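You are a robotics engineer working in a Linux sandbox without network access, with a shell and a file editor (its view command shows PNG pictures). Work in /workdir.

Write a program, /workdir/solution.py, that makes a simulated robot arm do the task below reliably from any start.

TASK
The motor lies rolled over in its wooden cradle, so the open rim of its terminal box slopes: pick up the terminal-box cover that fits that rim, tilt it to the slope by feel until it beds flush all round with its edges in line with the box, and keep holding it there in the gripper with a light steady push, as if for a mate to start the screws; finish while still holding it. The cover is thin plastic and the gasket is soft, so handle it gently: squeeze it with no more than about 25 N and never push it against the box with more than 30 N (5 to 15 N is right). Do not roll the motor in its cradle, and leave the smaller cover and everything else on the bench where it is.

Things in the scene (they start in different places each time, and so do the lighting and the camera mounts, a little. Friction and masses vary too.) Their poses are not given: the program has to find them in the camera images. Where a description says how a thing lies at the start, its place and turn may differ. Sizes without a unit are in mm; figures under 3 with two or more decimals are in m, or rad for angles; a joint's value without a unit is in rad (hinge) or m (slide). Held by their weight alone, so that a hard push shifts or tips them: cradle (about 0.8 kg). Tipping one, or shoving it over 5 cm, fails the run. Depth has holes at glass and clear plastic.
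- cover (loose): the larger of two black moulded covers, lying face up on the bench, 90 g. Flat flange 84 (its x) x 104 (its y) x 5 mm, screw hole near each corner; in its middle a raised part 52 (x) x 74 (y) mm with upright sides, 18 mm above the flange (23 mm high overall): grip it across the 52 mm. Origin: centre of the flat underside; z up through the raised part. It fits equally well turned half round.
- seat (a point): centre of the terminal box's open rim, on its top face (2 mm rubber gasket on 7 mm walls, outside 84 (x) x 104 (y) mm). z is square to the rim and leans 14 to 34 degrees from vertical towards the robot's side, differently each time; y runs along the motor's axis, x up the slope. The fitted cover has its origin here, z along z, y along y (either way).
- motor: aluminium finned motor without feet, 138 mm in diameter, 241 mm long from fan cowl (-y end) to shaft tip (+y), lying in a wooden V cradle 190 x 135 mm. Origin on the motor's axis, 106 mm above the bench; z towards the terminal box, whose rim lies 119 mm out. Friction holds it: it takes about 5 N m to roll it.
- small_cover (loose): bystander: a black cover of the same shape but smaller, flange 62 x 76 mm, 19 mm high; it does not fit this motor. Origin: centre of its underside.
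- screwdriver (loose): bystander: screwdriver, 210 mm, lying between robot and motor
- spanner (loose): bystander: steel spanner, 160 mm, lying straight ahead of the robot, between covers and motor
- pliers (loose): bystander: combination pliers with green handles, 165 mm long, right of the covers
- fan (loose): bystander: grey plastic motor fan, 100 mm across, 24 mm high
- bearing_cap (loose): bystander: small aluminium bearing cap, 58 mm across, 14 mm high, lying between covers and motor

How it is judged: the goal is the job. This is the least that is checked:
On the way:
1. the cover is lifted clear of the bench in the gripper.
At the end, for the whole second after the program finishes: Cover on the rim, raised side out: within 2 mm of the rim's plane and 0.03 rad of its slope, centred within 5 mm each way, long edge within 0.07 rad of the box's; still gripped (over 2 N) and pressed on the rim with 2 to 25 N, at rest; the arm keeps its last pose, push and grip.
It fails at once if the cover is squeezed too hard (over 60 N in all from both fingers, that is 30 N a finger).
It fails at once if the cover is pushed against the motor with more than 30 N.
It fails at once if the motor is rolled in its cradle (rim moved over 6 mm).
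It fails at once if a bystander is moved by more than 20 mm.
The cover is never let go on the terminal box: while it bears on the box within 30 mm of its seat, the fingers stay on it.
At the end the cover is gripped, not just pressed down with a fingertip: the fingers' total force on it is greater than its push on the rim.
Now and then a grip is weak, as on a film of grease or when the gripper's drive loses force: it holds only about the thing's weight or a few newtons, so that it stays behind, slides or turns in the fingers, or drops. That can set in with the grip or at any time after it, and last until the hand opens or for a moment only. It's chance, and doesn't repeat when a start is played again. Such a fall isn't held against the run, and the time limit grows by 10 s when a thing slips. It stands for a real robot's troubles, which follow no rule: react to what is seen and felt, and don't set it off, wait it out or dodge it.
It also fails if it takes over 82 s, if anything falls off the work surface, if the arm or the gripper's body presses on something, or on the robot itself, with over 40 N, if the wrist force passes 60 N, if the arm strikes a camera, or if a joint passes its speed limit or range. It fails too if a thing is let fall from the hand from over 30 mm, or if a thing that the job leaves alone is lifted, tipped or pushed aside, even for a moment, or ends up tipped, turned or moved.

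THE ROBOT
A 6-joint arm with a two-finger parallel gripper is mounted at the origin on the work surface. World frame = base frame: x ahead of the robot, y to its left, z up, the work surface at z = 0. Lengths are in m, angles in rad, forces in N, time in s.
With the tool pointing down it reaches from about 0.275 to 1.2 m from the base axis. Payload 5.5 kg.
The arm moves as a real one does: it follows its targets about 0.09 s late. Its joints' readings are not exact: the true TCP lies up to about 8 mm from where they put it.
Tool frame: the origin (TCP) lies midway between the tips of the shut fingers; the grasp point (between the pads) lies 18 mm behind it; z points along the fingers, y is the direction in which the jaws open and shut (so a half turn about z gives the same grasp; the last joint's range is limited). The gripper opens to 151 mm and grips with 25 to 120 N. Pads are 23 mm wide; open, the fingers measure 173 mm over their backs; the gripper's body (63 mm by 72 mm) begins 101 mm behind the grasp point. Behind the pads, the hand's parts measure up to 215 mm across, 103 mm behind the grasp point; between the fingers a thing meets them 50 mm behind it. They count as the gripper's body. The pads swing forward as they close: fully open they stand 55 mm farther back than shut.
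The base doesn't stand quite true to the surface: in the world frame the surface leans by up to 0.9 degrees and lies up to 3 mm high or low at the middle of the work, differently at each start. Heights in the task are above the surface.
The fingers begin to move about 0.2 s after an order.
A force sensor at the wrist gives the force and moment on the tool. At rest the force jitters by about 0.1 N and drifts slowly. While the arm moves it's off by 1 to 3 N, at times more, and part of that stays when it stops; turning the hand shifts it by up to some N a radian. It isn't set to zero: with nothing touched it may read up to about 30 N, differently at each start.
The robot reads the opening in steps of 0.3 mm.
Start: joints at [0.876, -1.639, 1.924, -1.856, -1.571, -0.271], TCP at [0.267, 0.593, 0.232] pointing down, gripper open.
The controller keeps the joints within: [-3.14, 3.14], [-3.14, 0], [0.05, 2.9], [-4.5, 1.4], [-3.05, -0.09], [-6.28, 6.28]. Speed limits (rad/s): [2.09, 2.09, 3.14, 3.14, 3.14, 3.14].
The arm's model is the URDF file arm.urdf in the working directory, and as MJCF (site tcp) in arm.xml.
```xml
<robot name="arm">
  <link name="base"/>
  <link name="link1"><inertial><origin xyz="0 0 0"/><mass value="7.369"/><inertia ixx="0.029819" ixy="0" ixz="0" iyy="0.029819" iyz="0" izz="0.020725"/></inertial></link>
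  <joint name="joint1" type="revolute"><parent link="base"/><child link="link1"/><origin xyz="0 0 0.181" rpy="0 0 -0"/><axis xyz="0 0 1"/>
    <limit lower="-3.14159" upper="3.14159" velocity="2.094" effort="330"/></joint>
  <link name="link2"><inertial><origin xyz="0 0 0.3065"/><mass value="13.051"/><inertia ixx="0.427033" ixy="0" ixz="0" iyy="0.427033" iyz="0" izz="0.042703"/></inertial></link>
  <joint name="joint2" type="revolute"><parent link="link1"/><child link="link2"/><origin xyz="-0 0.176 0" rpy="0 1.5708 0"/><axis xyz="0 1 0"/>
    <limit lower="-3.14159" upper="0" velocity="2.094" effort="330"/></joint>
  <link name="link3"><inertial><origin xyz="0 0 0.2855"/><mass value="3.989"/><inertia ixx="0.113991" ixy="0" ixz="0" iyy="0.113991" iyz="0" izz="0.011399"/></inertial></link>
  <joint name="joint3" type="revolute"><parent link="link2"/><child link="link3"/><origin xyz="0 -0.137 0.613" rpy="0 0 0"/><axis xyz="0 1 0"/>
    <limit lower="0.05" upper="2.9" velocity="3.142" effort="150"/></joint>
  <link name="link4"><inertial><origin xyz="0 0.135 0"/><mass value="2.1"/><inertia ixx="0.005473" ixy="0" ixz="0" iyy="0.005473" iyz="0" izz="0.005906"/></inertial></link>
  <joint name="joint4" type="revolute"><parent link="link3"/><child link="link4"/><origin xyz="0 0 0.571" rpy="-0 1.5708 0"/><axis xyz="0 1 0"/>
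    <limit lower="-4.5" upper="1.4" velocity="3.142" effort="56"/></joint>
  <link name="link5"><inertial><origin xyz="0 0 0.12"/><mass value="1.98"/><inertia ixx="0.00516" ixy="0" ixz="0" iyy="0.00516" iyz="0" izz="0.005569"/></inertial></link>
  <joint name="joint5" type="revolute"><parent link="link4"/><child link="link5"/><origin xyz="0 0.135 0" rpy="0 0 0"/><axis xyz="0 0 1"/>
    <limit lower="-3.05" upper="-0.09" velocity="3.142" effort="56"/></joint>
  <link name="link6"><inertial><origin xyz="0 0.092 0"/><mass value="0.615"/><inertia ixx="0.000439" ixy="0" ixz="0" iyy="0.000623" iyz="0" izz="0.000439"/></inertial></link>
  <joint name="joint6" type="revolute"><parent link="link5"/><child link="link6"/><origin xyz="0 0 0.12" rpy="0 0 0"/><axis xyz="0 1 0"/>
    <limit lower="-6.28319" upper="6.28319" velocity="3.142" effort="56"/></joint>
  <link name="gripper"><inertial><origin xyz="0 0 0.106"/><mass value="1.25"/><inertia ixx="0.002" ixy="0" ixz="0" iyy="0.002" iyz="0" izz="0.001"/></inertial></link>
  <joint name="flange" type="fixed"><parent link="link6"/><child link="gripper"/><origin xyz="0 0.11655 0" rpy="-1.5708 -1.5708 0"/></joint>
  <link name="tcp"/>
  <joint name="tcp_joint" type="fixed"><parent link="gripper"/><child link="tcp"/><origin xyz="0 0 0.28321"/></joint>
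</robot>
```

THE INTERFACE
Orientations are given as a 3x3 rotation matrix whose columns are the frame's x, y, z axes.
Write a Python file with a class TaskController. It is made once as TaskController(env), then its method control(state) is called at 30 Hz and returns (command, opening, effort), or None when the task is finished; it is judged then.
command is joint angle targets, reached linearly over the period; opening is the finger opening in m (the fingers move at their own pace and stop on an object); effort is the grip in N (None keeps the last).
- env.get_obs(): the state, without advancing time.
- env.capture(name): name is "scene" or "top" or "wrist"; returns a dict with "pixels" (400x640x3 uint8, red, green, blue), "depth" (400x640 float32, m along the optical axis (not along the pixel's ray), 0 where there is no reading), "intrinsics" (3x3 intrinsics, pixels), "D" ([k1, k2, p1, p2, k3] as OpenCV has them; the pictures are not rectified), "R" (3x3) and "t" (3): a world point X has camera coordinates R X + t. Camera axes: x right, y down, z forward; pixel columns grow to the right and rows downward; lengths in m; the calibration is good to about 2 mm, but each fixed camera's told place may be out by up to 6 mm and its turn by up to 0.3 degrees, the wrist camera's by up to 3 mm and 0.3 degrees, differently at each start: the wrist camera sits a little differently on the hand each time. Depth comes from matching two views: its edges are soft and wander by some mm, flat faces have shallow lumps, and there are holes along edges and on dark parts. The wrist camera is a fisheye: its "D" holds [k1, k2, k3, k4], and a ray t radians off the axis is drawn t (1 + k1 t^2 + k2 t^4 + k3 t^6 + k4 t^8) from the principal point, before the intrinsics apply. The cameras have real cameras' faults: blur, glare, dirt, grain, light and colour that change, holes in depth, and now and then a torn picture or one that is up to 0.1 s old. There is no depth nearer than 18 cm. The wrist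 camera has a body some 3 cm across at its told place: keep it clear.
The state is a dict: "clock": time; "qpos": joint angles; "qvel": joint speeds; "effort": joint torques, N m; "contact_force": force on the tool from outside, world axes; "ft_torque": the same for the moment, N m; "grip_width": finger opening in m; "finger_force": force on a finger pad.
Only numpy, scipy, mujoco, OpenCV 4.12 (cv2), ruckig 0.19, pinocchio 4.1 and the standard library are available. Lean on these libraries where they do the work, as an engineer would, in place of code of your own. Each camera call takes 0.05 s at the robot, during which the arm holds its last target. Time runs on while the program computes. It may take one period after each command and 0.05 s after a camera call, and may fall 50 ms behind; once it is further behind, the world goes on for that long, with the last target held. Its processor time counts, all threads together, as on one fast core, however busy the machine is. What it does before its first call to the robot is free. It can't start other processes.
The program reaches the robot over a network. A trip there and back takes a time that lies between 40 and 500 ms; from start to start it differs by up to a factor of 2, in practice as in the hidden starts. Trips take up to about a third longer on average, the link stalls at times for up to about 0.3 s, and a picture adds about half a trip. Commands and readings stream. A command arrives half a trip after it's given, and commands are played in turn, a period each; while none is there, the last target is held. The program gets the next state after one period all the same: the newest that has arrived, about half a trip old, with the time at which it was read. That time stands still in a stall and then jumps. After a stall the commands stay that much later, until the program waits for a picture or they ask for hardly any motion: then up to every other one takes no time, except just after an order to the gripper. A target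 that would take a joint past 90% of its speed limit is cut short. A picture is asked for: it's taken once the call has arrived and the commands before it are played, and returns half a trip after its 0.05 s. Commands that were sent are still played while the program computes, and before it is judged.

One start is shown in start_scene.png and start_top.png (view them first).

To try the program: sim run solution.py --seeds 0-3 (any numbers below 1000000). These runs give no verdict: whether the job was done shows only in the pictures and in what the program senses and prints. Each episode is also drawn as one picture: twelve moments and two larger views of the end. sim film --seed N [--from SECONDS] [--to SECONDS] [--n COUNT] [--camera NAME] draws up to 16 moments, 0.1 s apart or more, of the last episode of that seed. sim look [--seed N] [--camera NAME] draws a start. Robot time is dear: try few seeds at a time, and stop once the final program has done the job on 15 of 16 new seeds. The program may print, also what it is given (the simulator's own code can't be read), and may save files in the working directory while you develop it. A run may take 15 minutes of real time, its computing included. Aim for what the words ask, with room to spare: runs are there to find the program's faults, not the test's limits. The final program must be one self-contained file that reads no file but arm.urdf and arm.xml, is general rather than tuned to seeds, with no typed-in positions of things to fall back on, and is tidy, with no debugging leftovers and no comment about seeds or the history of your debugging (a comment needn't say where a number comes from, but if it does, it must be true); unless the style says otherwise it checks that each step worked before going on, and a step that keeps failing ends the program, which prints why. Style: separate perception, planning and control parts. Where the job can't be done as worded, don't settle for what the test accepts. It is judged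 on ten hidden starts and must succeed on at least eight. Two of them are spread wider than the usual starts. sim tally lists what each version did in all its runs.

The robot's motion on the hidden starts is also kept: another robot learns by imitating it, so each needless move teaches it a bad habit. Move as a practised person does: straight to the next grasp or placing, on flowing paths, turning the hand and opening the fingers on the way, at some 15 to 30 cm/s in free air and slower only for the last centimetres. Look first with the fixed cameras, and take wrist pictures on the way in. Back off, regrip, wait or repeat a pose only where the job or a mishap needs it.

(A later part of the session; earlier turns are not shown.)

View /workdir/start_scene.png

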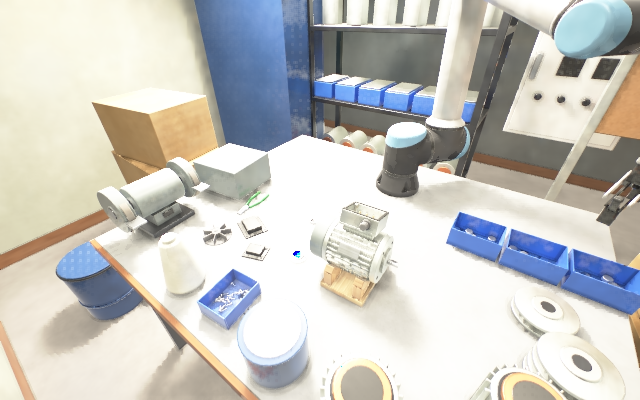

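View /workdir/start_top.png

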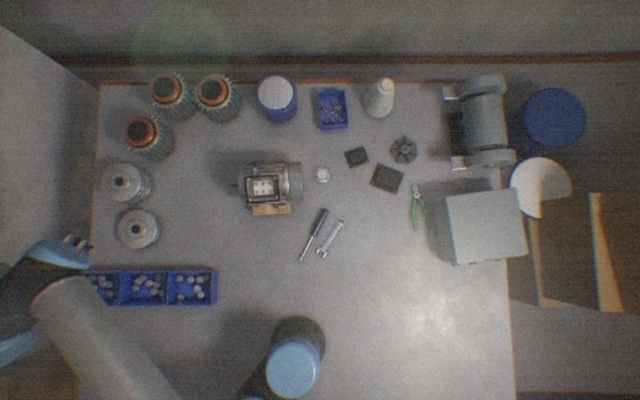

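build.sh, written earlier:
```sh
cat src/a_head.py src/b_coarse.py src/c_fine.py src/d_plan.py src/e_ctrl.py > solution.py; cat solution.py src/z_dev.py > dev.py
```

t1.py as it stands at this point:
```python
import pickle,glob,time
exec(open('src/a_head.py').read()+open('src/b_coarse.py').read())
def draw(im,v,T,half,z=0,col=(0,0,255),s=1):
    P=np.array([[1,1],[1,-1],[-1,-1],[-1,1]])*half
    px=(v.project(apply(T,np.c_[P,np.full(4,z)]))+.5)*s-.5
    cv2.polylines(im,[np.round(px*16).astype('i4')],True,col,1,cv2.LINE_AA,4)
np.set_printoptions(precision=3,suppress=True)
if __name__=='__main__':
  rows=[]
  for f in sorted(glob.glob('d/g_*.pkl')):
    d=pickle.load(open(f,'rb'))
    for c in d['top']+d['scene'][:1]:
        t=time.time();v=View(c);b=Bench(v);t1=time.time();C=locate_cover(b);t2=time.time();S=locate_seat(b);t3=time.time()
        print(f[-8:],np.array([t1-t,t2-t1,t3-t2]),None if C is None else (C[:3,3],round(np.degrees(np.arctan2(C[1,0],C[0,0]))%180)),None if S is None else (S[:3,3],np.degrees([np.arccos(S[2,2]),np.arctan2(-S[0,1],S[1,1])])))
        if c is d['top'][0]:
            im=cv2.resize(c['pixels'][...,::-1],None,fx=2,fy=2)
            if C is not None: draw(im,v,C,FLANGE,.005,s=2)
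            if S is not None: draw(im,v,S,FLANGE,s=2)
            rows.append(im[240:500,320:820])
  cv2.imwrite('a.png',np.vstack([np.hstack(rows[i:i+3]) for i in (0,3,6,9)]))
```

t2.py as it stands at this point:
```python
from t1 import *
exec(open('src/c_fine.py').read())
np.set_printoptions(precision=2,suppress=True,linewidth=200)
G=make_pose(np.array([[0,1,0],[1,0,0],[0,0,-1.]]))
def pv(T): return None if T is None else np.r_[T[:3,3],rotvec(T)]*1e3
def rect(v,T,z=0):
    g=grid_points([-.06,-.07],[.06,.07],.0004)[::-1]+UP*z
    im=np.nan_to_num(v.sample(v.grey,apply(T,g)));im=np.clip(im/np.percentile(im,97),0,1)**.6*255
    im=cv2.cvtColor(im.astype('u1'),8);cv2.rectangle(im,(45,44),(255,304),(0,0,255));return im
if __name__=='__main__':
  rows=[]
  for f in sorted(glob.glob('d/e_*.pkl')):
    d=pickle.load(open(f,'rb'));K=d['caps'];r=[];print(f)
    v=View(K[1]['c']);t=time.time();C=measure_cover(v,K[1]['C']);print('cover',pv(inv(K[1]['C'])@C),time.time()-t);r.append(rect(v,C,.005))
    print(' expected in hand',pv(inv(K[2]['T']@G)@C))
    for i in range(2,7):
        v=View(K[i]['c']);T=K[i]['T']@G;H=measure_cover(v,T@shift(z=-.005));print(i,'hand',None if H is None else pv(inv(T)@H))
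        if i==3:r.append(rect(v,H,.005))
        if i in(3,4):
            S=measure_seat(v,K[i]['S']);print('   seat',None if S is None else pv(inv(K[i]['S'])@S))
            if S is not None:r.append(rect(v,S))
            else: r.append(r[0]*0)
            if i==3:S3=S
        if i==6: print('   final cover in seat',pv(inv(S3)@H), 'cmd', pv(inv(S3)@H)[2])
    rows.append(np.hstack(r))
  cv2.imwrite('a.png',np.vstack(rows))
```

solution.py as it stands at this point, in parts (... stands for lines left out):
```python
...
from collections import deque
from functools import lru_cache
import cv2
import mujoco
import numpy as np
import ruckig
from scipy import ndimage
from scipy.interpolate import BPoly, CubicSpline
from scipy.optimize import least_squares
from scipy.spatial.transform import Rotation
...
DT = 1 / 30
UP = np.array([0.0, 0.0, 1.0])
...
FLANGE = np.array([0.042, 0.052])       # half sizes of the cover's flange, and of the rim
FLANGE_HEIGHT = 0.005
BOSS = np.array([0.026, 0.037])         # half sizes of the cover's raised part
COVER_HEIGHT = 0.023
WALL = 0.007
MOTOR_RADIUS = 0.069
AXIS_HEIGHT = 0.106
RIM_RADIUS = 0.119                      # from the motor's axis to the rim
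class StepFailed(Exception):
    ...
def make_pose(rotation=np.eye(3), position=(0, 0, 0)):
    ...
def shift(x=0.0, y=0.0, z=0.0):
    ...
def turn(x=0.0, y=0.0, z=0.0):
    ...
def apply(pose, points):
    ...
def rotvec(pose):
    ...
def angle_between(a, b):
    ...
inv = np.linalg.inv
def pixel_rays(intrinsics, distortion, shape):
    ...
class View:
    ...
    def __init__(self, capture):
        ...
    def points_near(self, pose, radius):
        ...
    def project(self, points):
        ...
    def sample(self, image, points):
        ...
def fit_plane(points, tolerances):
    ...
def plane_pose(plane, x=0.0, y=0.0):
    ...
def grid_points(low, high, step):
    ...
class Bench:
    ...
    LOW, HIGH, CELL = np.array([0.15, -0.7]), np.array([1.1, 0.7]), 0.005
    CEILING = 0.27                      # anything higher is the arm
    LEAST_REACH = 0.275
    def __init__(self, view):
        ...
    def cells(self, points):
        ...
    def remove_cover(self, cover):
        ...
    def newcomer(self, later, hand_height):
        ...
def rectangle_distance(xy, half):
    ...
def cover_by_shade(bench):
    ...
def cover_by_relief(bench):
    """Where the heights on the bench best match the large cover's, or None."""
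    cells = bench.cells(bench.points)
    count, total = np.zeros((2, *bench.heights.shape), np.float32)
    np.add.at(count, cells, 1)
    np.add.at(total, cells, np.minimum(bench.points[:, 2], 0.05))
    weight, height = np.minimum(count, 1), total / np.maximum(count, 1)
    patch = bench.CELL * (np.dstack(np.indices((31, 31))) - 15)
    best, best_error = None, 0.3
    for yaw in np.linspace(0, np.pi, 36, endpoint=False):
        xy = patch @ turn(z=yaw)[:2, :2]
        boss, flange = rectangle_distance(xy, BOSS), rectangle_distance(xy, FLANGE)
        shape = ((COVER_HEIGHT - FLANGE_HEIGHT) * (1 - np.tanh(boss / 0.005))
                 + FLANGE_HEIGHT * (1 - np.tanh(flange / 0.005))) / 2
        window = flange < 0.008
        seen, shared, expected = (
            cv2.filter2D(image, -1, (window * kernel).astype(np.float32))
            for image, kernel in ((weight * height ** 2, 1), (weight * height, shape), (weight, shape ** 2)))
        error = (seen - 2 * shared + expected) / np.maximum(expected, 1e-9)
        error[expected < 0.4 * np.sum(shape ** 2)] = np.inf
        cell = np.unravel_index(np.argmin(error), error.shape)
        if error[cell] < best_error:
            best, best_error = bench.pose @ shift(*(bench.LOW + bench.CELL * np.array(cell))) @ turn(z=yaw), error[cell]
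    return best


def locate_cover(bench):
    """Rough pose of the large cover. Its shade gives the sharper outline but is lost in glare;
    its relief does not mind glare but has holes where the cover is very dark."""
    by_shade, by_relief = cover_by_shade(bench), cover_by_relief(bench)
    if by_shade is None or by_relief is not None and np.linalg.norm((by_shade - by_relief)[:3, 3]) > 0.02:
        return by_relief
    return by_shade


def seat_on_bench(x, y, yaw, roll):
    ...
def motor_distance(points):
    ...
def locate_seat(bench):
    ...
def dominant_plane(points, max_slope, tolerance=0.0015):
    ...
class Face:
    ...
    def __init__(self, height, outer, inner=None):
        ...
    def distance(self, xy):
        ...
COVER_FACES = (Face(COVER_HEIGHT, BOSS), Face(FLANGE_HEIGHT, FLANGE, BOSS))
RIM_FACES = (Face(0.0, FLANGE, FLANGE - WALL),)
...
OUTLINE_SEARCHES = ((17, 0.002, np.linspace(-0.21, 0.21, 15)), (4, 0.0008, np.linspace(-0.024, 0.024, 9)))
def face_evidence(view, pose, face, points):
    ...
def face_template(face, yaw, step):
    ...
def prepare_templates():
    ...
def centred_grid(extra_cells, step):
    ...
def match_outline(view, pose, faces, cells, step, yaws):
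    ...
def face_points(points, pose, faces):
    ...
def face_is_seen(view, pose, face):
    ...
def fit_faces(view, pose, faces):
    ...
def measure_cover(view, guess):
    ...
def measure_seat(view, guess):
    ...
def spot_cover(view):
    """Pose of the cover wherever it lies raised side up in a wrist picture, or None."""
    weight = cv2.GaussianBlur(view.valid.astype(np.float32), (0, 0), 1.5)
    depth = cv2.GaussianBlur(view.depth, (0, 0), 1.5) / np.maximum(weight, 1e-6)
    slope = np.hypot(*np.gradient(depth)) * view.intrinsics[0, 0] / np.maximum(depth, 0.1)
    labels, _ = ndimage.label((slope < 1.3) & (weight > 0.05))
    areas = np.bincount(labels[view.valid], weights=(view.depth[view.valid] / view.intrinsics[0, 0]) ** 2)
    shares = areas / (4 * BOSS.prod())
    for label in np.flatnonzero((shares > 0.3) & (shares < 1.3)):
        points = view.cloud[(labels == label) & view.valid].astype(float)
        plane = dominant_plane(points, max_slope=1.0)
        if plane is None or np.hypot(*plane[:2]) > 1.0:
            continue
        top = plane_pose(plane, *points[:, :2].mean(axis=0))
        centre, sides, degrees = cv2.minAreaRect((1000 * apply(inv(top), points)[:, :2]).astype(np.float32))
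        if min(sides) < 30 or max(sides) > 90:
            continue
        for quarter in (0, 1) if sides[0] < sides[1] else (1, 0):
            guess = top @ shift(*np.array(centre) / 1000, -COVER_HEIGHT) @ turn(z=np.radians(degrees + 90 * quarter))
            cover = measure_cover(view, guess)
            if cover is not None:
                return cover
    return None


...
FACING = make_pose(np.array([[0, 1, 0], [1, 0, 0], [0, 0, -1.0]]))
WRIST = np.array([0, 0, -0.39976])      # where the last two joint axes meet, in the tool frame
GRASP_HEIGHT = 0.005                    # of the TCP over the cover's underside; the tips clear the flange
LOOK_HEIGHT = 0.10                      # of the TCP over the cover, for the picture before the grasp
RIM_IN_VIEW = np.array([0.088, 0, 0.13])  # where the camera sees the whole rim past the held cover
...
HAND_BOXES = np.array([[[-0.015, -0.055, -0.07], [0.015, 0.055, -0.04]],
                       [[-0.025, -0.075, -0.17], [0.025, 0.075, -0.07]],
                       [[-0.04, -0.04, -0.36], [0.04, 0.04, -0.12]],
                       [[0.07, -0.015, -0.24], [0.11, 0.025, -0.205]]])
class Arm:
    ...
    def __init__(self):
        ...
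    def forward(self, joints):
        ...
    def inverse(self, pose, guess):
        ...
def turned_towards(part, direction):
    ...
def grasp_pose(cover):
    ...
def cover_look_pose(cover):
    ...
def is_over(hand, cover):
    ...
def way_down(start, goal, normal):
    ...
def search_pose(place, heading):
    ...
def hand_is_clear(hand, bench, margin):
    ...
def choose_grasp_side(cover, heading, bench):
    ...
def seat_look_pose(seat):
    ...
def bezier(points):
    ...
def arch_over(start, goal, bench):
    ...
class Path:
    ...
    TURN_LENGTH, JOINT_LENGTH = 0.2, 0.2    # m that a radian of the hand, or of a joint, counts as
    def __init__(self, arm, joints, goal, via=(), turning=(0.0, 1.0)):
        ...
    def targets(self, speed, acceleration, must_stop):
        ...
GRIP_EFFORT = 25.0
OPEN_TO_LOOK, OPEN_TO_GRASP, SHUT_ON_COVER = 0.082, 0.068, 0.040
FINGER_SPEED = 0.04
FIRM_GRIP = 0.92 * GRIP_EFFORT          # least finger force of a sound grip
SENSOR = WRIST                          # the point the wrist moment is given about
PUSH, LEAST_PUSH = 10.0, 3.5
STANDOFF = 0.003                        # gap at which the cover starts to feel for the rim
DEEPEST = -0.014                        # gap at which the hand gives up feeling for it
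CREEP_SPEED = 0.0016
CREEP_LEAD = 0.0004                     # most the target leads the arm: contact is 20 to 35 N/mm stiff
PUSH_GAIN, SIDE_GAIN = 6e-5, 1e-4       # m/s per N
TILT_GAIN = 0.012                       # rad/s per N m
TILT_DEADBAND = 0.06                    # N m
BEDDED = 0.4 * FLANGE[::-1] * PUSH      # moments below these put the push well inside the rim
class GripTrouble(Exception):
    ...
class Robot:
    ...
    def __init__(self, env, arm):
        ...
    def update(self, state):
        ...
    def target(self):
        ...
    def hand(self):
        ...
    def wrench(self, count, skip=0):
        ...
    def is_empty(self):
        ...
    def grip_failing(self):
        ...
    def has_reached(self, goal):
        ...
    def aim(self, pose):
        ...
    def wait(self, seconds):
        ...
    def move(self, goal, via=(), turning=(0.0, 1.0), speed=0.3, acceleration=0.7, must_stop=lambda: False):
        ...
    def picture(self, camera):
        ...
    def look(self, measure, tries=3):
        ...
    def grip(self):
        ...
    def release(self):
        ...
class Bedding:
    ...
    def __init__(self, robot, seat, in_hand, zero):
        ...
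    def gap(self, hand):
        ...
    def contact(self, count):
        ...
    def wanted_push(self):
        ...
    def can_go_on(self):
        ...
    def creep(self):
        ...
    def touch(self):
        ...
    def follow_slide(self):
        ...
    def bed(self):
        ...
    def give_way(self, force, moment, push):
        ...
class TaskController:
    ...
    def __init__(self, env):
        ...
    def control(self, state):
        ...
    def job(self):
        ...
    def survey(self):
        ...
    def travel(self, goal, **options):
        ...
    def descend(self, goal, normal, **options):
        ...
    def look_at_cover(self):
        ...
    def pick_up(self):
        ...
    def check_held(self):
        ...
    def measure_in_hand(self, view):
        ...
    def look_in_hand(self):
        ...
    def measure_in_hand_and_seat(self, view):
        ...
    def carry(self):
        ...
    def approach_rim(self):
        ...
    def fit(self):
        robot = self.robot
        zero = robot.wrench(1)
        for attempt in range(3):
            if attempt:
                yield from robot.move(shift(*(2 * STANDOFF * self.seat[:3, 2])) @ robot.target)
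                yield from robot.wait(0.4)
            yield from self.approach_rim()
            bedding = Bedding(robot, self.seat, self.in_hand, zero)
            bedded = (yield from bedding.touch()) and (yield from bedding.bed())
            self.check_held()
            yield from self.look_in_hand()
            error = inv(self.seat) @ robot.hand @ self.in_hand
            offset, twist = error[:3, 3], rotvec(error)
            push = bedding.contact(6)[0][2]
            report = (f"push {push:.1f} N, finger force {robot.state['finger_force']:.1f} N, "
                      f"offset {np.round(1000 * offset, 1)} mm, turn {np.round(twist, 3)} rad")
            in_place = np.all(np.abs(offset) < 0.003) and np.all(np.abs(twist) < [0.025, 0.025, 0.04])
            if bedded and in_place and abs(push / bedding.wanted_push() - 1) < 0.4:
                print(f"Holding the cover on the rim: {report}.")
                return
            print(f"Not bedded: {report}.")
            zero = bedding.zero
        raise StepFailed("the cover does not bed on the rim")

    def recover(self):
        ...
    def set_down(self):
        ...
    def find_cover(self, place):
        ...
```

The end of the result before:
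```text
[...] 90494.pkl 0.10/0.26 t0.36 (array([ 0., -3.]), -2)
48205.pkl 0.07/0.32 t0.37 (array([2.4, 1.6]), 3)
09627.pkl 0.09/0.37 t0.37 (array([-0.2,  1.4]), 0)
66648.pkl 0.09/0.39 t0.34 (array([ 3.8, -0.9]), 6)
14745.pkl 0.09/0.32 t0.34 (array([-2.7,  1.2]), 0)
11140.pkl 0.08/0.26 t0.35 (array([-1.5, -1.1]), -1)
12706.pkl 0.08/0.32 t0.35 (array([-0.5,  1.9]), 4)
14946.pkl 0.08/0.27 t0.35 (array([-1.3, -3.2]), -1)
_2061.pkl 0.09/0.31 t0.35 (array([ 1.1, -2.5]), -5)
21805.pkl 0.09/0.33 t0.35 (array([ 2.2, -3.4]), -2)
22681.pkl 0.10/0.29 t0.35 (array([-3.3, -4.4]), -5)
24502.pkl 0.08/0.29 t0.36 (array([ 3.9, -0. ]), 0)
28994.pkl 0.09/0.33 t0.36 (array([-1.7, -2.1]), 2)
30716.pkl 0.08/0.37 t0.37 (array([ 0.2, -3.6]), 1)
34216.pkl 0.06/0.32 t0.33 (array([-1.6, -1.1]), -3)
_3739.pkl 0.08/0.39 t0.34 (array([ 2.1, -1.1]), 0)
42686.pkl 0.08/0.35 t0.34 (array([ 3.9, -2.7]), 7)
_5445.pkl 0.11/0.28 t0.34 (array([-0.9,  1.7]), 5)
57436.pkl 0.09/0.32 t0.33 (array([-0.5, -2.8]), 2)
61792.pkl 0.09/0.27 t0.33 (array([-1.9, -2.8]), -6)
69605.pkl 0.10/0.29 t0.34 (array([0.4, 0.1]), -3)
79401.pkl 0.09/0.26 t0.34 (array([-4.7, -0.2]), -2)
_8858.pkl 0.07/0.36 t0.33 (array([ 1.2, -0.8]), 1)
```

```bash
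cd /workdir; python - <<'E'
s=open('src/b_coarse.py').read()
s=s.replace("best, best_error = None, 0.3\n    for yaw in np.linspace(0, np.pi, 36,","best, best_error = None, 0.22\n    for yaw in np.linspace(0, np.pi, 24,")
s=s.replace("""            best, best_error = bench.pose @ shift(*(bench.LOW + bench.CELL * np.array(cell))) @ turn(z=yaw), error[cell]
""","""            best = bench.pose @ shift(*(bench.LOW + bench.CELL * np.array(cell))) @ turn(z=yaw)
            best_error = error[cell]
""")
s=s.replace("if by_shade is None or by_relief is not None and np.linalg.norm((by_shade - by_relief)[:3, 3]) > 0.02:","if by_shade is None or (by_relief is not None and np.linalg.norm((by_shade - by_relief)[:3, 3]) > 0.02):")
open('src/b_coarse.py','w').write(s)
s=open('src/e_ctrl.py').read()
s=s.replace("""                print(f"Holding the""","""                if 2 * robot.state["finger_force"] < push:
                    raise StepFailed(f"the cover is on the rim, but the grip is weaker than the push: {report}")
                print(f"Holding the""")
open('src/e_ctrl.py','w').write(s)
E
sh build.sh; mv d/r_* d/old; rm f_*
mk(){ (cat dev.py; echo "KIND='$2';WHEN=\"$3\""; cat src/z_fault.py) > f_$1.py; sim run f_$1.py --seeds $4; }
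mk c off "'touch' in tag" 39; awk 'length>115' solution.py; sed -n '/^# -* control/,$p' solution.py
```

```text
seed 39: ran (37.55 s, 0.82 s of it while the program computed)
  peaks (forces smoothed over 0.04 s; joint_speed as a share of its limit): {'wrist_N': 10.84, 'joint_speed': 0.36}
  printed:
    Taking the cover again: it slipped out of the fingers.
    inject at 21.3333 [0.558 0.245 0.22 ]
    Not bedded: push 10.6 N, finger force 27.1 N, offset [-0.3  5.   1.3] mm, turn [-0.    -0.005 -0.012] rad.
    Holding the cover on the rim: push 9.5 N, finger force 27.0 N, offset [-0.2  0.   1. ] mm, turn [ 0.001 -0.004  0.006] rad.
    d/r_62174.pkl
seed 39 drawn, picture: /workdir/pics/film_42_39.png
1 run
            guess = top @ shift(*np.array(centre) / 1000, -COVER_HEIGHT) @ turn(z=np.radians(degrees + 90 * quarter))
        yield from self.travel(place @ shift(z=0.035) @ inv(self.in_hand), turning=(0.0, 0.9), must_stop=robot.is_empty)
# ------------------------------------------------------------------- control

GRIP_EFFORT = 25.0
OPEN_TO_LOOK, OPEN_TO_GRASP, SHUT_ON_COVER = 0.082, 0.068, 0.040
FINGER_SPEED = 0.04
FIRM_GRIP = 0.92 * GRIP_EFFORT          # least finger force of a sound grip
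SENSOR = WRIST                          # the point the wrist moment is given about

PUSH, LEAST_PUSH = 10.0, 3.5
STANDOFF = 0.003                        # gap at which the cover starts to feel for the rim
DEEPEST = -0.014                        # gap at which the hand gives up feeling for it
CREEP_SPEED = 0.0016
CREEP_LEAD = 0.0004                     # most the target leads the arm: contact is 20 to 35 N/mm stiff
PUSH_GAIN, SIDE_GAIN = 6e-5, 1e-4       # m/s per N
TILT_GAIN = 0.012                       # rad/s per N m
TILT_DEADBAND = 0.06                    # N m
BEDDED = 0.4 * FLANGE[::-1] * PUSH      # moments below these put the push well inside the rim


class GripTrouble(Exception):
    """The cover has left the fingers, or is not held well enough to be fitted."""


class Robot:
    """The arm, gripper and sensors. Its motions are generators that yield once a period."""

    def __init__(self, env, arm):
        self.env, self.arm = env, arm
        self.state = env.get_obs()
        self.joints = np.array(self.state["qpos"])
        self.opening = self.state["grip_width"]
        self.fresh = True               # false while the link stalls
        self.last_held_at = self.hand[:3, 3]
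        self.wrenches = deque(maxlen=30)
        self.finger_forces = deque(maxlen=3)

    def update(self, state):
        self.fresh = state["clock"] > self.state["clock"]
        self.state = state
        if self.fresh:
            self.wrenches.append(np.r_[state["contact_force"], state["ft_torque"]])
            self.finger_forces.append(state["finger_force"])
            if self.opening <= SHUT_ON_COVER and not self.is_empty():
                self.last_held_at = self.hand[:3, 3]

    @property
    def target(self):
        return self.arm.forward(self.joints)

    @property
    def hand(self):
        return self.arm.forward(self.state["qpos"])

    def wrench(self, count, skip=0):
        """Mean of the last readings of force and moment, leaving out the newest few."""
        return np.mean(list(self.wrenches)[::-1][skip:skip + count], axis=0)

    def is_empty(self):
        return self.state["grip_width"] < 2 * BOSS[0] - 0.006

    def grip_failing(self):
        return self.is_empty() or max(self.finger_forces) < FIRM_GRIP

    def has_reached(self, goal):
        return np.linalg.norm(self.target[:3, 3] - goal[:3, 3]) < 0.0005

    def aim(self, pose):
        self.joints = self.arm.inverse(pose, self.joints)

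    def wait(self, seconds):
        for _ in range(round(seconds / DT)):
            yield

    def move(self, goal, via=(), turning=(0.0, 1.0), speed=0.3, acceleration=0.7, must_stop=lambda: False):
        path = Path(self.arm, self.joints, goal, via, turning)
        for self.joints in path.targets(speed, acceleration, must_stop):
            yield

    def picture(self, camera):
        capture = self.env.capture(camera)
        self.update(self.env.get_obs())
        return View(capture)

    def look(self, measure, tries=3):
        """Let the arm settle, then take wrist pictures until measure(view) gives a result."""
        yield from self.wait(0.13)
        for _ in range(tries):
            result = measure(self.picture("wrist"))
            if result is not None:
                return result
            yield
        return None

    def grip(self):
        """Shut the fingers gently; true once they press firmly on something as wide as the raised part."""
        on_cover = 0
        for _ in range(round(2.5 / DT)):
            self.opening = max(SHUT_ON_COVER, self.opening - FINGER_SPEED * DT)
            yield
            on_cover += self.fresh and self.state["grip_width"] < 2 * BOSS[0] + 0.003
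            if self.is_empty() or on_cover > 15:
                break
            if on_cover and self.state["finger_force"] > FIRM_GRIP:
                self.opening = SHUT_ON_COVER
                return True
        return False

    def release(self):
        self.opening = OPEN_TO_LOOK
        for _ in range(round(2.0 / DT)):
            yield
            if self.state["grip_width"] > OPEN_TO_GRASP:
                return


class Bedding:
    """Lays the held cover on the rim by feel."""

    def __init__(self, robot, seat, in_hand, zero):
        self.robot, self.seat, self.in_hand, self.zero = robot, seat, in_hand, zero

    def gap(self, hand):
        return (inv(self.seat) @ hand @ self.in_hand)[2, 3]

    def contact(self, count):
        """The rim's force on the cover and its tilting moment about the underside's centre, in its frame."""
        wrench = self.robot.wrench(count) - self.zero
        axes = (self.robot.hand @ self.in_hand)[:3, :3]
        force = wrench[:3] @ axes
        moment = wrench[3:] @ axes + np.cross(apply(inv(self.in_hand), SENSOR), force)
        return force, moment[:2]

    def wanted_push(self):
        """The full push, or less if a weak grip would otherwise be the smaller force."""
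        return np.clip(1.2 * np.median(self.robot.finger_forces), LEAST_PUSH, PUSH)

    def can_go_on(self):
        return not self.robot.is_empty() and self.gap(self.robot.target) > DEEPEST

    def creep(self):
        """One small step towards the rim, never far ahead of the latest reading of the arm."""
        lead = self.gap(self.robot.hand) - self.gap(self.robot.target)
        step = np.clip(CREEP_LEAD - lead, 0, CREEP_SPEED * DT)
        self.robot.aim(shift(*(-step * self.seat[:3, 2])) @ self.robot.target)

    def touch(self):
        """Creep until the cover meets the rim, zeroing the sensor on the last free readings."""
        robot, readings = self.robot, 0
        while self.can_go_on():
            readings += robot.fresh and self.gap(robot.hand) < STANDOFF + 0.0002
            zeroed = readings >= 14
            if zeroed:
                self.zero = robot.wrench(min(14, readings - 12), skip=7)
            if self.contact(2)[0][2] > (1.2 if zeroed else 6.0):
                yield from robot.wait(0.3)
                return True
            self.creep()
            yield
        return False

    def follow_slide(self):
        """The cover gives way in the fingers: creep on until their tips bear on its flange."""
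        level = min(self.contact(8)[0][2] + 1.5, self.wanted_push())
        while self.can_go_on() and self.contact(2)[0][2] < level:
            self.creep()
            yield
        yield from self.robot.wait(0.3)

    def bed(self):
        """Tilt the cover about the point that bears until a steady push acts through its middle."""
        robot, settled = self.robot, 0
        last_firm = self.gap(robot.target)
        for _ in range(round(8.0 / DT)):
            if not self.can_go_on():
                return False
            if robot.fresh:
                (force, moment), push = self.contact(5), self.wanted_push()
                good = abs(force[2] - push) < 0.2 * push and np.all(np.abs(moment) < BEDDED)
                settled = settled + 1 if good else 0
                if settled >= 10:
                    return True
                if force[2] > 0.7 * push:
                    last_firm = self.gap(robot.target)
                elif self.gap(robot.target) < last_firm - 0.0004:
                    yield from self.follow_slide()
                    last_firm = self.gap(robot.target)
                    continue
                self.give_way(force, moment, push)
            yield
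        return False

    def give_way(self, force, moment, push):
        pivot = np.clip(np.array([-moment[1], moment[0]]) / max(force[2], 2.0), -FLANGE, FLANGE)
        velocity = np.r_[SIDE_GAIN * force[:2], PUSH_GAIN * (force[2] - push)]
        spin = TILT_GAIN * (moment - np.clip(moment, -TILT_DEADBAND, TILT_DEADBAND))
        step = shift(*(velocity * DT)) @ shift(*pivot) @ turn(*(spin * DT)) @ shift(*-pivot)
        self.robot.aim(self.robot.target @ self.in_hand @ step @ inv(self.in_hand))


class TaskController:
    """Runs the job: survey, pick up, carry, fit; and picks up again after a failed grip."""

    def __init__(self, env):
        prepare_templates()
        self.robot = Robot(env, Arm())
        self.home = self.robot.target
        self.bench = self.seat = None
        self.cover = None               # where it was last seen lying
        self.free_place = None          # where it lay at first: room to set it down
        self.in_hand = None             # its pose in the tool frame
        self.steps = self.job()

    def control(self, state):
        self.robot.update(state)
        try:
            next(self.steps)
        except StopIteration:
            return None
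        except StepFailed as failure:
            print(f"Stopped: {failure}.")
            return None
        return self.robot.joints, self.robot.opening, GRIP_EFFORT

    def job(self):
        self.survey()
        for tries_left in (3, 2, 1, 0):
            try:
                yield from self.pick_up()
                yield from self.carry()
                yield from self.fit()
                return
            except GripTrouble as trouble:
                if not tries_left:
                    raise StepFailed(f"the grip keeps failing: {trouble}") from trouble
                print(f"Taking the cover again: {trouble}.")
                yield from self.recover()

    def survey(self):
        for _ in range(4):
            self.bench = Bench(self.robot.picture("top"))
            if self.cover is None:
                self.cover = locate_cover(self.bench)
            if self.seat is None:
                self.seat = locate_seat(self.bench)
            if self.cover is not None and self.seat is not None:
                self.seat = turned_towards(self.seat, self.seat[:3, 3] - self.cover[:3, 3])
                self.bench.remove_cover(self.cover)
                return
        raise StepFailed(f"the {'cover' if self.cover is None else 'motor'} is not seen on the bench")

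    def travel(self, goal, **options):
        yield from self.robot.move(goal, arch_over(self.robot.target, goal, self.bench), **options)

    def descend(self, goal, normal, **options):
        yield from self.robot.move(goal, way_down(self.robot.target, goal, normal), turning=(0.0, 0.75),
                                   speed=0.2, acceleration=0.45, **options)

    def look_at_cover(self):
        """Bring the open hand over the cover and measure its pose from there."""
        robot = self.robot
        robot.opening = OPEN_TO_LOOK
        for _ in range(3):
            guess = turned_towards(self.cover, robot.target[:3, 0])
            if not (is_over(robot.target, guess) and hand_is_clear(grasp_pose(guess), self.bench, 0.0)):
                guess = choose_grasp_side(self.cover, robot.target[:3, 0] + 2 * self.seat[:3, 1], self.bench)
                yield from self.travel(cover_look_pose(guess), turning=(0.0, 0.95))
            cover = yield from robot.look(lambda view: measure_cover(view, guess))
            if cover is not None:
                return cover
            yield from self.find_cover(guess[:3, 3])
        raise StepFailed("the cover cannot be measured from above")

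    def pick_up(self):
        robot = self.robot
        self.cover = yield from self.look_at_cover()
        if self.free_place is None:
            self.free_place = self.cover
        grasp = grasp_pose(self.cover)
        self.in_hand = inv(grasp) @ self.cover
        robot.opening = OPEN_TO_GRASP
        yield from self.descend(grasp, self.cover[:3, 2])
        if not (yield from robot.grip()):
            yield from robot.release()
            raise GripTrouble("the fingers did not close firmly on it")

    def check_held(self):
        if self.robot.is_empty():
            raise GripTrouble("it slipped out of the fingers")

    def measure_in_hand(self, view):
        hand = self.robot.target
        cover = measure_cover(view, hand @ self.in_hand)
        return None if cover is None else inv(hand) @ cover

    def look_in_hand(self):
        in_hand = yield from self.robot.look(self.measure_in_hand)
        self.check_held()
        if in_hand is None:
            raise StepFailed("the cover is not seen in the fingers")
        self.in_hand = in_hand

    def measure_in_hand_and_seat(self, view):
        poses = self.measure_in_hand(view), measure_seat(view, self.seat)
        return None if any(pose is None for pose in poses) else poses

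    def carry(self):
        """Lift the cover to where one picture shows both it and the rim, so the camera's errors cancel."""
        robot = self.robot
        goal = seat_look_pose(self.seat)
        while not robot.has_reached(goal):
            yield from self.travel(goal, turning=(0.08, 1.0), must_stop=robot.grip_failing)
            self.check_held()
            if robot.grip_failing():
                raise GripTrouble("the grip went weak")
        seen = yield from robot.look(self.measure_in_hand_and_seat)
        self.check_held()
        if seen is None:
            raise StepFailed("the rim and the held cover are not both seen")
        self.in_hand, self.seat = seen
        slip = grasp_pose(np.eye(4)) @ self.in_hand
        if slip[2, 3] < -0.007 or abs(slip[1, 3]) > 0.015 or np.linalg.norm(rotvec(slip)) > 0.2:
            raise GripTrouble("it has shifted in the fingers")

    def approach_rim(self):
        """Bring the cover just over the rim; if the grip falters on the way, stop and see how it now sits."""
        robot = self.robot
        for must_stop in (robot.grip_failing, robot.is_empty):
            standoff = self.seat @ shift(z=STANDOFF) @ inv(self.in_hand)
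            yield from self.descend(standoff, self.seat[:3, 2], must_stop=must_stop)
            self.check_held()
            if robot.has_reached(standoff):
                return
            yield from self.look_in_hand()
            gap = (inv(self.seat) @ robot.target @ self.in_hand)[2, 3]
            if gap > 0.02 and robot.state["finger_force"] < PUSH / 2:
                raise GripTrouble("the grip is too weak to press it on")

    def fit(self):
        robot = self.robot
        zero = robot.wrench(1)
        for attempt in range(3):
            if attempt:
                yield from robot.move(shift(*(2 * STANDOFF * self.seat[:3, 2])) @ robot.target)
                yield from robot.wait(0.4)
            yield from self.approach_rim()
            bedding = Bedding(robot, self.seat, self.in_hand, zero)
            bedded = (yield from bedding.touch()) and (yield from bedding.bed())
            self.check_held()
            yield from self.look_in_hand()
            error = inv(self.seat) @ robot.hand @ self.in_hand
            offset, twist = error[:3, 3], rotvec(error)
            push = bedding.contact(6)[0][2]
            report = (f"push {push:.1f} N, finger force {robot.state['finger_force']:.1f} N, "
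                      f"offset {np.round(1000 * offset, 1)} mm, turn {np.round(twist, 3)} rad")
            in_place = np.all(np.abs(offset) < 0.003) and np.all(np.abs(twist) < [0.025, 0.025, 0.04])
            if bedded and in_place and abs(push / bedding.wanted_push() - 1) < 0.4:
                if 2 * robot.state["finger_force"] < push:
                    raise StepFailed(f"the cover is on the rim, but the grip is weaker than the push: {report}")
                print(f"Holding the cover on the rim: {report}.")
                return
            print(f"Not bedded: {report}.")
            zero = bedding.zero
        raise StepFailed("the cover does not bed on the rim")

    def recover(self):
        """Get the hand open and the cover lying somewhere known."""
        robot = self.robot
        if robot.opening > SHUT_ON_COVER:
            return
        if not robot.is_empty():
            try:
                yield from self.set_down()
                return
            except GripTrouble:
                pass
        yield from robot.release()
        yield from self.find_cover(robot.last_held_at)

    def set_down(self):
        robot = self.robot
        place = turned_towards(self.free_place, robot.target[:3, 0])
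        yield from self.travel(place @ shift(z=0.035) @ inv(self.in_hand), turning=(0.0, 0.9), must_stop=robot.is_empty)
        self.check_held()
        yield from self.look_in_hand()
        yield from self.descend(place @ shift(z=0.002) @ inv(self.in_hand), place[:3, 2], must_stop=robot.is_empty)
        self.check_held()
        yield from robot.release()
        self.cover = place

    def find_cover(self, place):
        """Look for the cover from here; then from above where the top camera shows something new,
        or else above the place; then the same with the arm out of that camera's way."""
        robot = self.robot
        self.cover = yield from robot.look(spot_cover, tries=1)
        for step_aside in (False, True):
            if self.cover is not None:
                return
            if step_aside:
                yield from self.travel(self.home)
            newcomer = self.bench.newcomer(Bench(robot.picture("top")), robot.target[2, 3])
            if newcomer is not None or not step_aside:
                yield from self.travel(search_pose(place if newcomer is None else newcomer, self.seat[:3, 1]))
                self.cover = yield from robot.look(spot_cover, tries=2)
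            if newcomer is not None:
                break
        if self.cover is None:
            raise StepFailed("the cover is not found lying raised side up")
```

```bash
cd /workdir; python - <<'E'
s=open('src/e_ctrl.py').read()
s=s.replace("CREEP_SPEED = 0.0016\n","CREEP_SPEEDS = (0.0002, 0.0016)         # least and most\nARM_STIFFNESS = 40e3                    # N/m: how the arm gives under a push\n")
s=s.replace("""        lead = self.gap(self.robot.hand) - self.gap(self.robot.target)
        step = np.clip(CREEP_LEAD - lead, 0, CREEP_SPEED * DT)
""","""        give = max(self.contact(4)[0][2], 0) / ARM_STIFFNESS
        lead = self.gap(self.robot.hand) - self.gap(self.robot.target) - give
        step = DT * np.clip((CREEP_LEAD - lead) / DT, *CREEP_SPEEDS)
""")
s=s.replace("""        yield from self.travel(place @ shift(z=0.035) @ inv(self.in_hand), turning=(0.0, 0.9), must_stop=robot.is_empty)
""","""        above = place @ shift(z=0.035) @ inv(self.in_hand)
        yield from self.travel(above, turning=(0.0, 0.9), must_stop=robot.is_empty)
""")
open('src/e_ctrl.py','w').write(s)
s=open('src/c_fine.py').read()
s=s.replace("""        for quarter in (0, 1) if sides[0] < sides[1] else (1, 0):
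            guess = top @ shift(*np.array(centre) / 1000, -COVER_HEIGHT) @ turn(z=np.radians(degrees + 90 * quarter))
            cover = measure_cover(view, guess)
""","""        underside = top @ shift(*np.array(centre) / 1000, -COVER_HEIGHT)
        for quarter in (0, 1) if sides[0] < sides[1] else (1, 0):
            cover = measure_cover(view, underside @ turn(z=np.radians(degrees + 90 * quarter)))
""")
open('src/c_fine.py','w').write(s)
E
sh build.sh; sim run solution.py --seeds 100-115 | grep -v drawn | sed 's/(forces smoothed.*limit)//'
```

```text
seed 100: ran (14.93 s, 0.62 s of it while the program computed)
  peaks : {'wrist_N': 11.03, 'joint_speed': 0.43}
  printed:
    Holding the cover on the rim: push 8.4 N, finger force 26.9 N, offset [0.5 0.  1.2] mm, turn [ 0.002 -0.002  0.006] rad.
seed 101: ran (17.35 s, 0.64 s of it while the program computed)
  peaks : {'wrist_N': 13.16, 'joint_speed': 0.31}
  printed:
    Holding the cover on the rim: push 8.9 N, finger force 27.0 N, offset [-0.3 -0.1  0.5] mm, turn [-0.001 -0.003 -0.006] rad.
seed 102: ran (18.62 s, 0.67 s of it while the program computed)
  peaks : {'wrist_N': 13.01, 'joint_speed': 0.43}
  printed:
    Holding the cover on the rim: push 8.9 N, finger force 27.0 N, offset [-0.1 -0.1  1.4] mm, turn [-0.002 -0.005 -0.006] rad.
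seed 103: ran (18.37 s, 0.63 s of it while the program computed)
  peaks : {'wrist_N': 7.93, 'joint_speed': 0.41}
  printed:
    Holding the cover on the rim: push 8.4 N, finger force 27.0 N, offset [-0.1 -0.  -0.2] mm, turn [ 0.005 -0.002  0.   ] rad.
seed 104: ran (17.32 s, 0.64 s of it while the program computed)
  peaks : {'wrist_N': 9.94, 'joint_speed': 0.4}
  printed:
    Holding the cover on the rim: push 8.6 N, finger force 27.0 N, offset [-0.2 -0.   1. ] mm, turn [-0.    -0.004 -0.006] rad.
seed 105: ran (16.87 s, 0.65 s of it while the program computed)
  peaks : {'wrist_N': 10.82, 'joint_speed': 0.39}
  printed:
    Holding the cover on the rim: push 8.3 N, finger force 26.9 N, offset [0.6 0.  0.5] mm, turn [-0.001 -0.003  0.012] rad.
seed 106: ran (18.68 s, 0.68 s of it while the program computed)
  peaks : {'wrist_N': 16.24, 'joint_speed': 0.41}
  printed:
    Holding the cover on the rim: push 11.2 N, finger force 27.2 N, offset [ 0.5  0.  -0.2] mm, turn [-0.001 -0.002  0.006] rad.
seed 107: ran (17.56 s, 0.65 s of it while the program computed)
  peaks : {'wrist_N': 13.11, 'joint_speed': 0.41}
  printed:
    Holding the cover on the rim: push 9.9 N, finger force 27.0 N, offset [ 0.7 -0.  -0.3] mm, turn [-0.003 -0.002  0.006] rad.
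seed 108: ran (17.67 s, 0.65 s of it while the program computed)
  peaks : {'wrist_N': 10.19, 'joint_speed': 0.49}
  printed:
    Holding the cover on the rim: push 8.6 N, finger force 26.9 N, offset [ 0.7 -0.   0.5] mm, turn [-0.004 -0.004  0.006] rad.
seed 109: ran (17.3 s, 0.61 s of it while the program computed)
  peaks : {'wrist_N': 15.76, 'joint_speed': 0.31}
  printed:
    Holding the cover on the rim: push 9.1 N, finger force 27.0 N, offset [ 0.5 -0.   0.2] mm, turn [-0.    -0.002  0.006] rad.
seed 110: ran (16.2 s, 0.6 s of it while the program computed)
  peaks : {'wrist_N': 12.11, 'joint_speed': 0.4}
  printed:
    Holding the cover on the rim: push 9.2 N, finger force 26.9 N, offset [ 0.  -0.1  0.1] mm, turn [-0.    -0.001  0.   ] rad.
seed 111: ran (17.7 s, 0.65 s of it while the program computed)
  peaks : {'wrist_N': 10.68, 'joint_speed': 0.33}
  printed:
    Holding the cover on the rim: push 9.2 N, finger force 27.0 N, offset [-0.1  0.7 -0.6] mm, turn [-0.005 -0.004  0.006] rad.
seed 112: ran (15.82 s, 0.62 s of it while the program computed)
  peaks : {'wrist_N': 9.62, 'joint_speed': 0.39}
  printed:
    Holding the cover on the rim: push 7.9 N, finger force 26.9 N, offset [ 0.  -0.1  0.7] mm, turn [ 0.001 -0.001  0.006] rad.
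seed 113: ran (17.44 s, 0.65 s of it while the program computed)
  peaks : {'wrist_N': 15.59, 'joint_speed': 0.38}
  printed:
    Holding the cover on the rim: push 8.9 N, finger force 27.0 N, offset [ 0.6 -0.1  0.8] mm, turn [-0.001 -0.002  0.012] rad.
seed 114: ran (17.05 s, 0.62 s of it while the program computed)
  peaks : {'wrist_N': 10.61, 'joint_speed': 0.33}
  printed:
    Holding the cover on the rim: push 8.3 N, finger force 26.9 N, offset [-0.1 -0.1  0.1] mm, turn [-0.002 -0.005 -0.006] rad.
seed 115: ran (19.54 s, 0.65 s of it while the program computed)
  peaks : {'wrist_N': 11.35, 'joint_speed': 0.4}
  printed:
    Holding the cover on the rim: push 8.7 N, finger force 27.0 N, offset [-0.1 -0.1 -0.3] mm, turn [-0.003 -0.004 -0.006] rad.
16 run
```

```bash
cd /workdir; sim tally; sim film --seed 102 --from 13 --n 4 --camera scene; cp $(ls pics/*_102.png | head -1) a.png; ls pics | grep 102; rm -f f_* exp.py grab.py; grep -nE "seed|pickle|open\(" solution.py; wc -l solution.py
```

View /workdir/a.png

```text
versions 1-4: 28 runs
version 5, f_a.py: 2 runs, on seeds 30-31; peak wrist force 37 N, highest fall 160 mm, largest shift of a thing to be left alone 24 mm
version 6, f_b.py: 2 runs, on seeds 32-33; peak wrist force 7 N, highest fall 170 mm, largest shift of a thing to be left alone 54 mm
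version 7, f_c.py: 1 runs, on seeds 34; peak wrist force 9 N, highest fall 0 mm, largest shift of a thing to be left alone 0 mm
version 8, f_d.py: 1 runs, on seeds 35; peak wrist force 13 N, highest fall 0 mm, largest shift of a thing to be left alone 0 mm
version 9, f_e.py: 1 runs, on seeds 36; peak wrist force 12 N, highest fall 0 mm, largest shift of a thing to be left alone 0 mm
version 10, f_f.py: 1 runs, on seeds 37; peak wrist force 60 N, highest fall 39 mm, largest shift of a thing to be left alone 0 mm
version 11, f_a.py: 2 runs, on seeds 30-31; peak wrist force 13 N, highest fall 167 mm, largest shift of a thing to be left alone 52 mm
version 12, f_b.py: 1 runs, on seeds 38; peak wrist force 4 N, highest fall 0 mm, largest shift of a thing to be left alone 0 mm
version 13, f_c.py: 1 runs, on seeds 39; peak wrist force 0 N, highest fall 0 mm, largest shift of a thing to be left alone 0 mm
version 14, f_d.py: 1 runs, on seeds 40; peak wrist force 11 N, highest fall 97 mm, largest shift of a thing to be left alone 0 mm
version 15, f_c.py: 1 runs, on seeds 39; peak wrist force 11 N, highest fall 108 mm, largest shift of a thing to be left alone 0 mm
version 16, solution.py as it stands: 16 runs, on seeds 100-115; peak wrist force 16 N, highest fall 0 mm, largest shift of a thing to be left alone 0 mm
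picture: /workdir/pics/part_0_102.png
film_58_102.png
part_0_102.png
1012 solution.py
```

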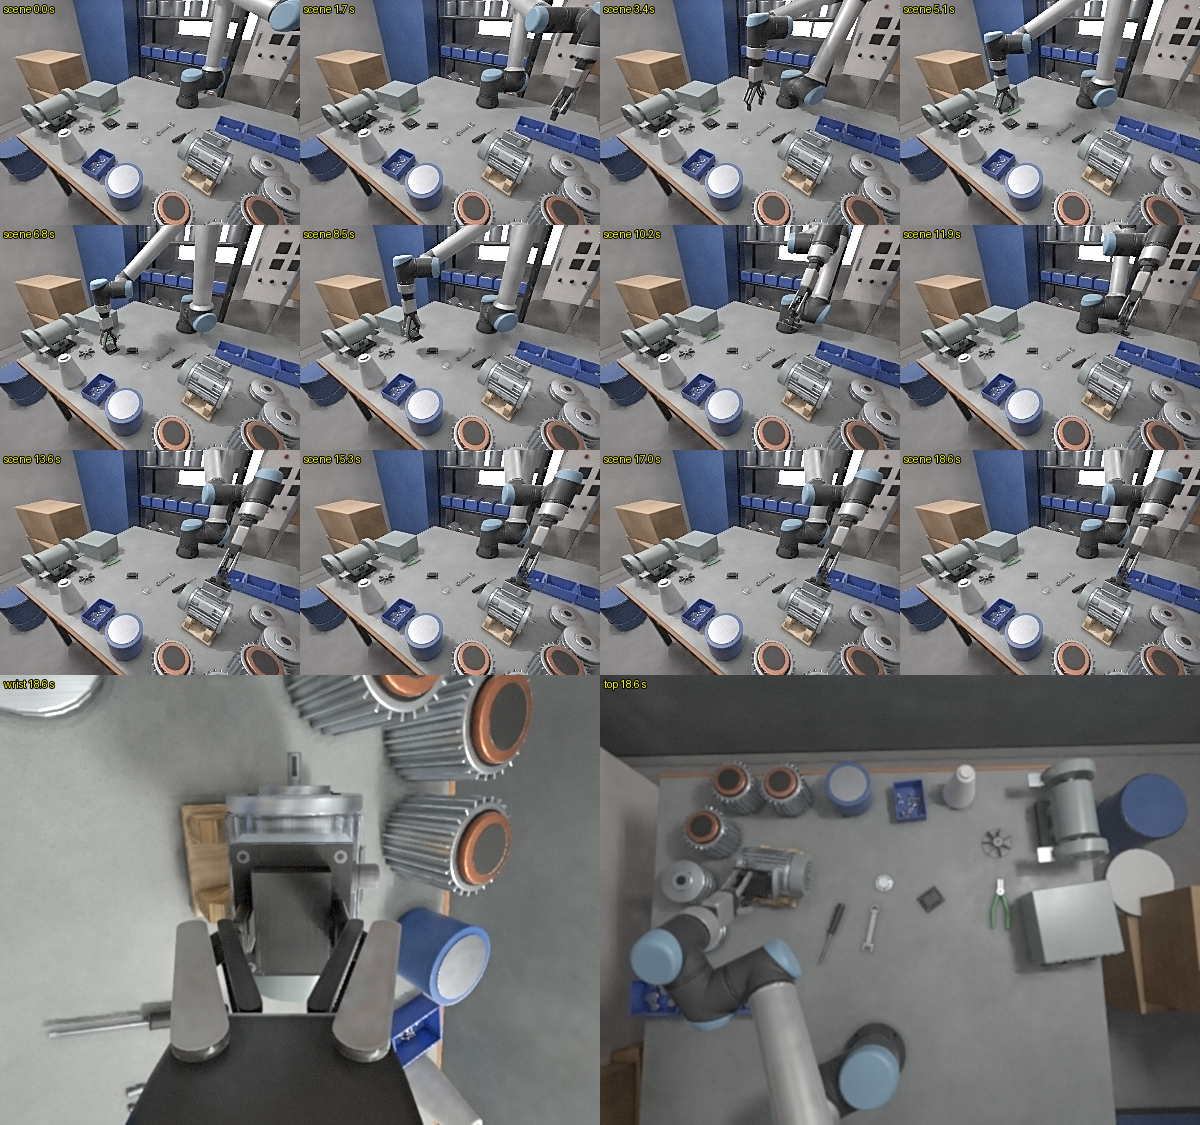

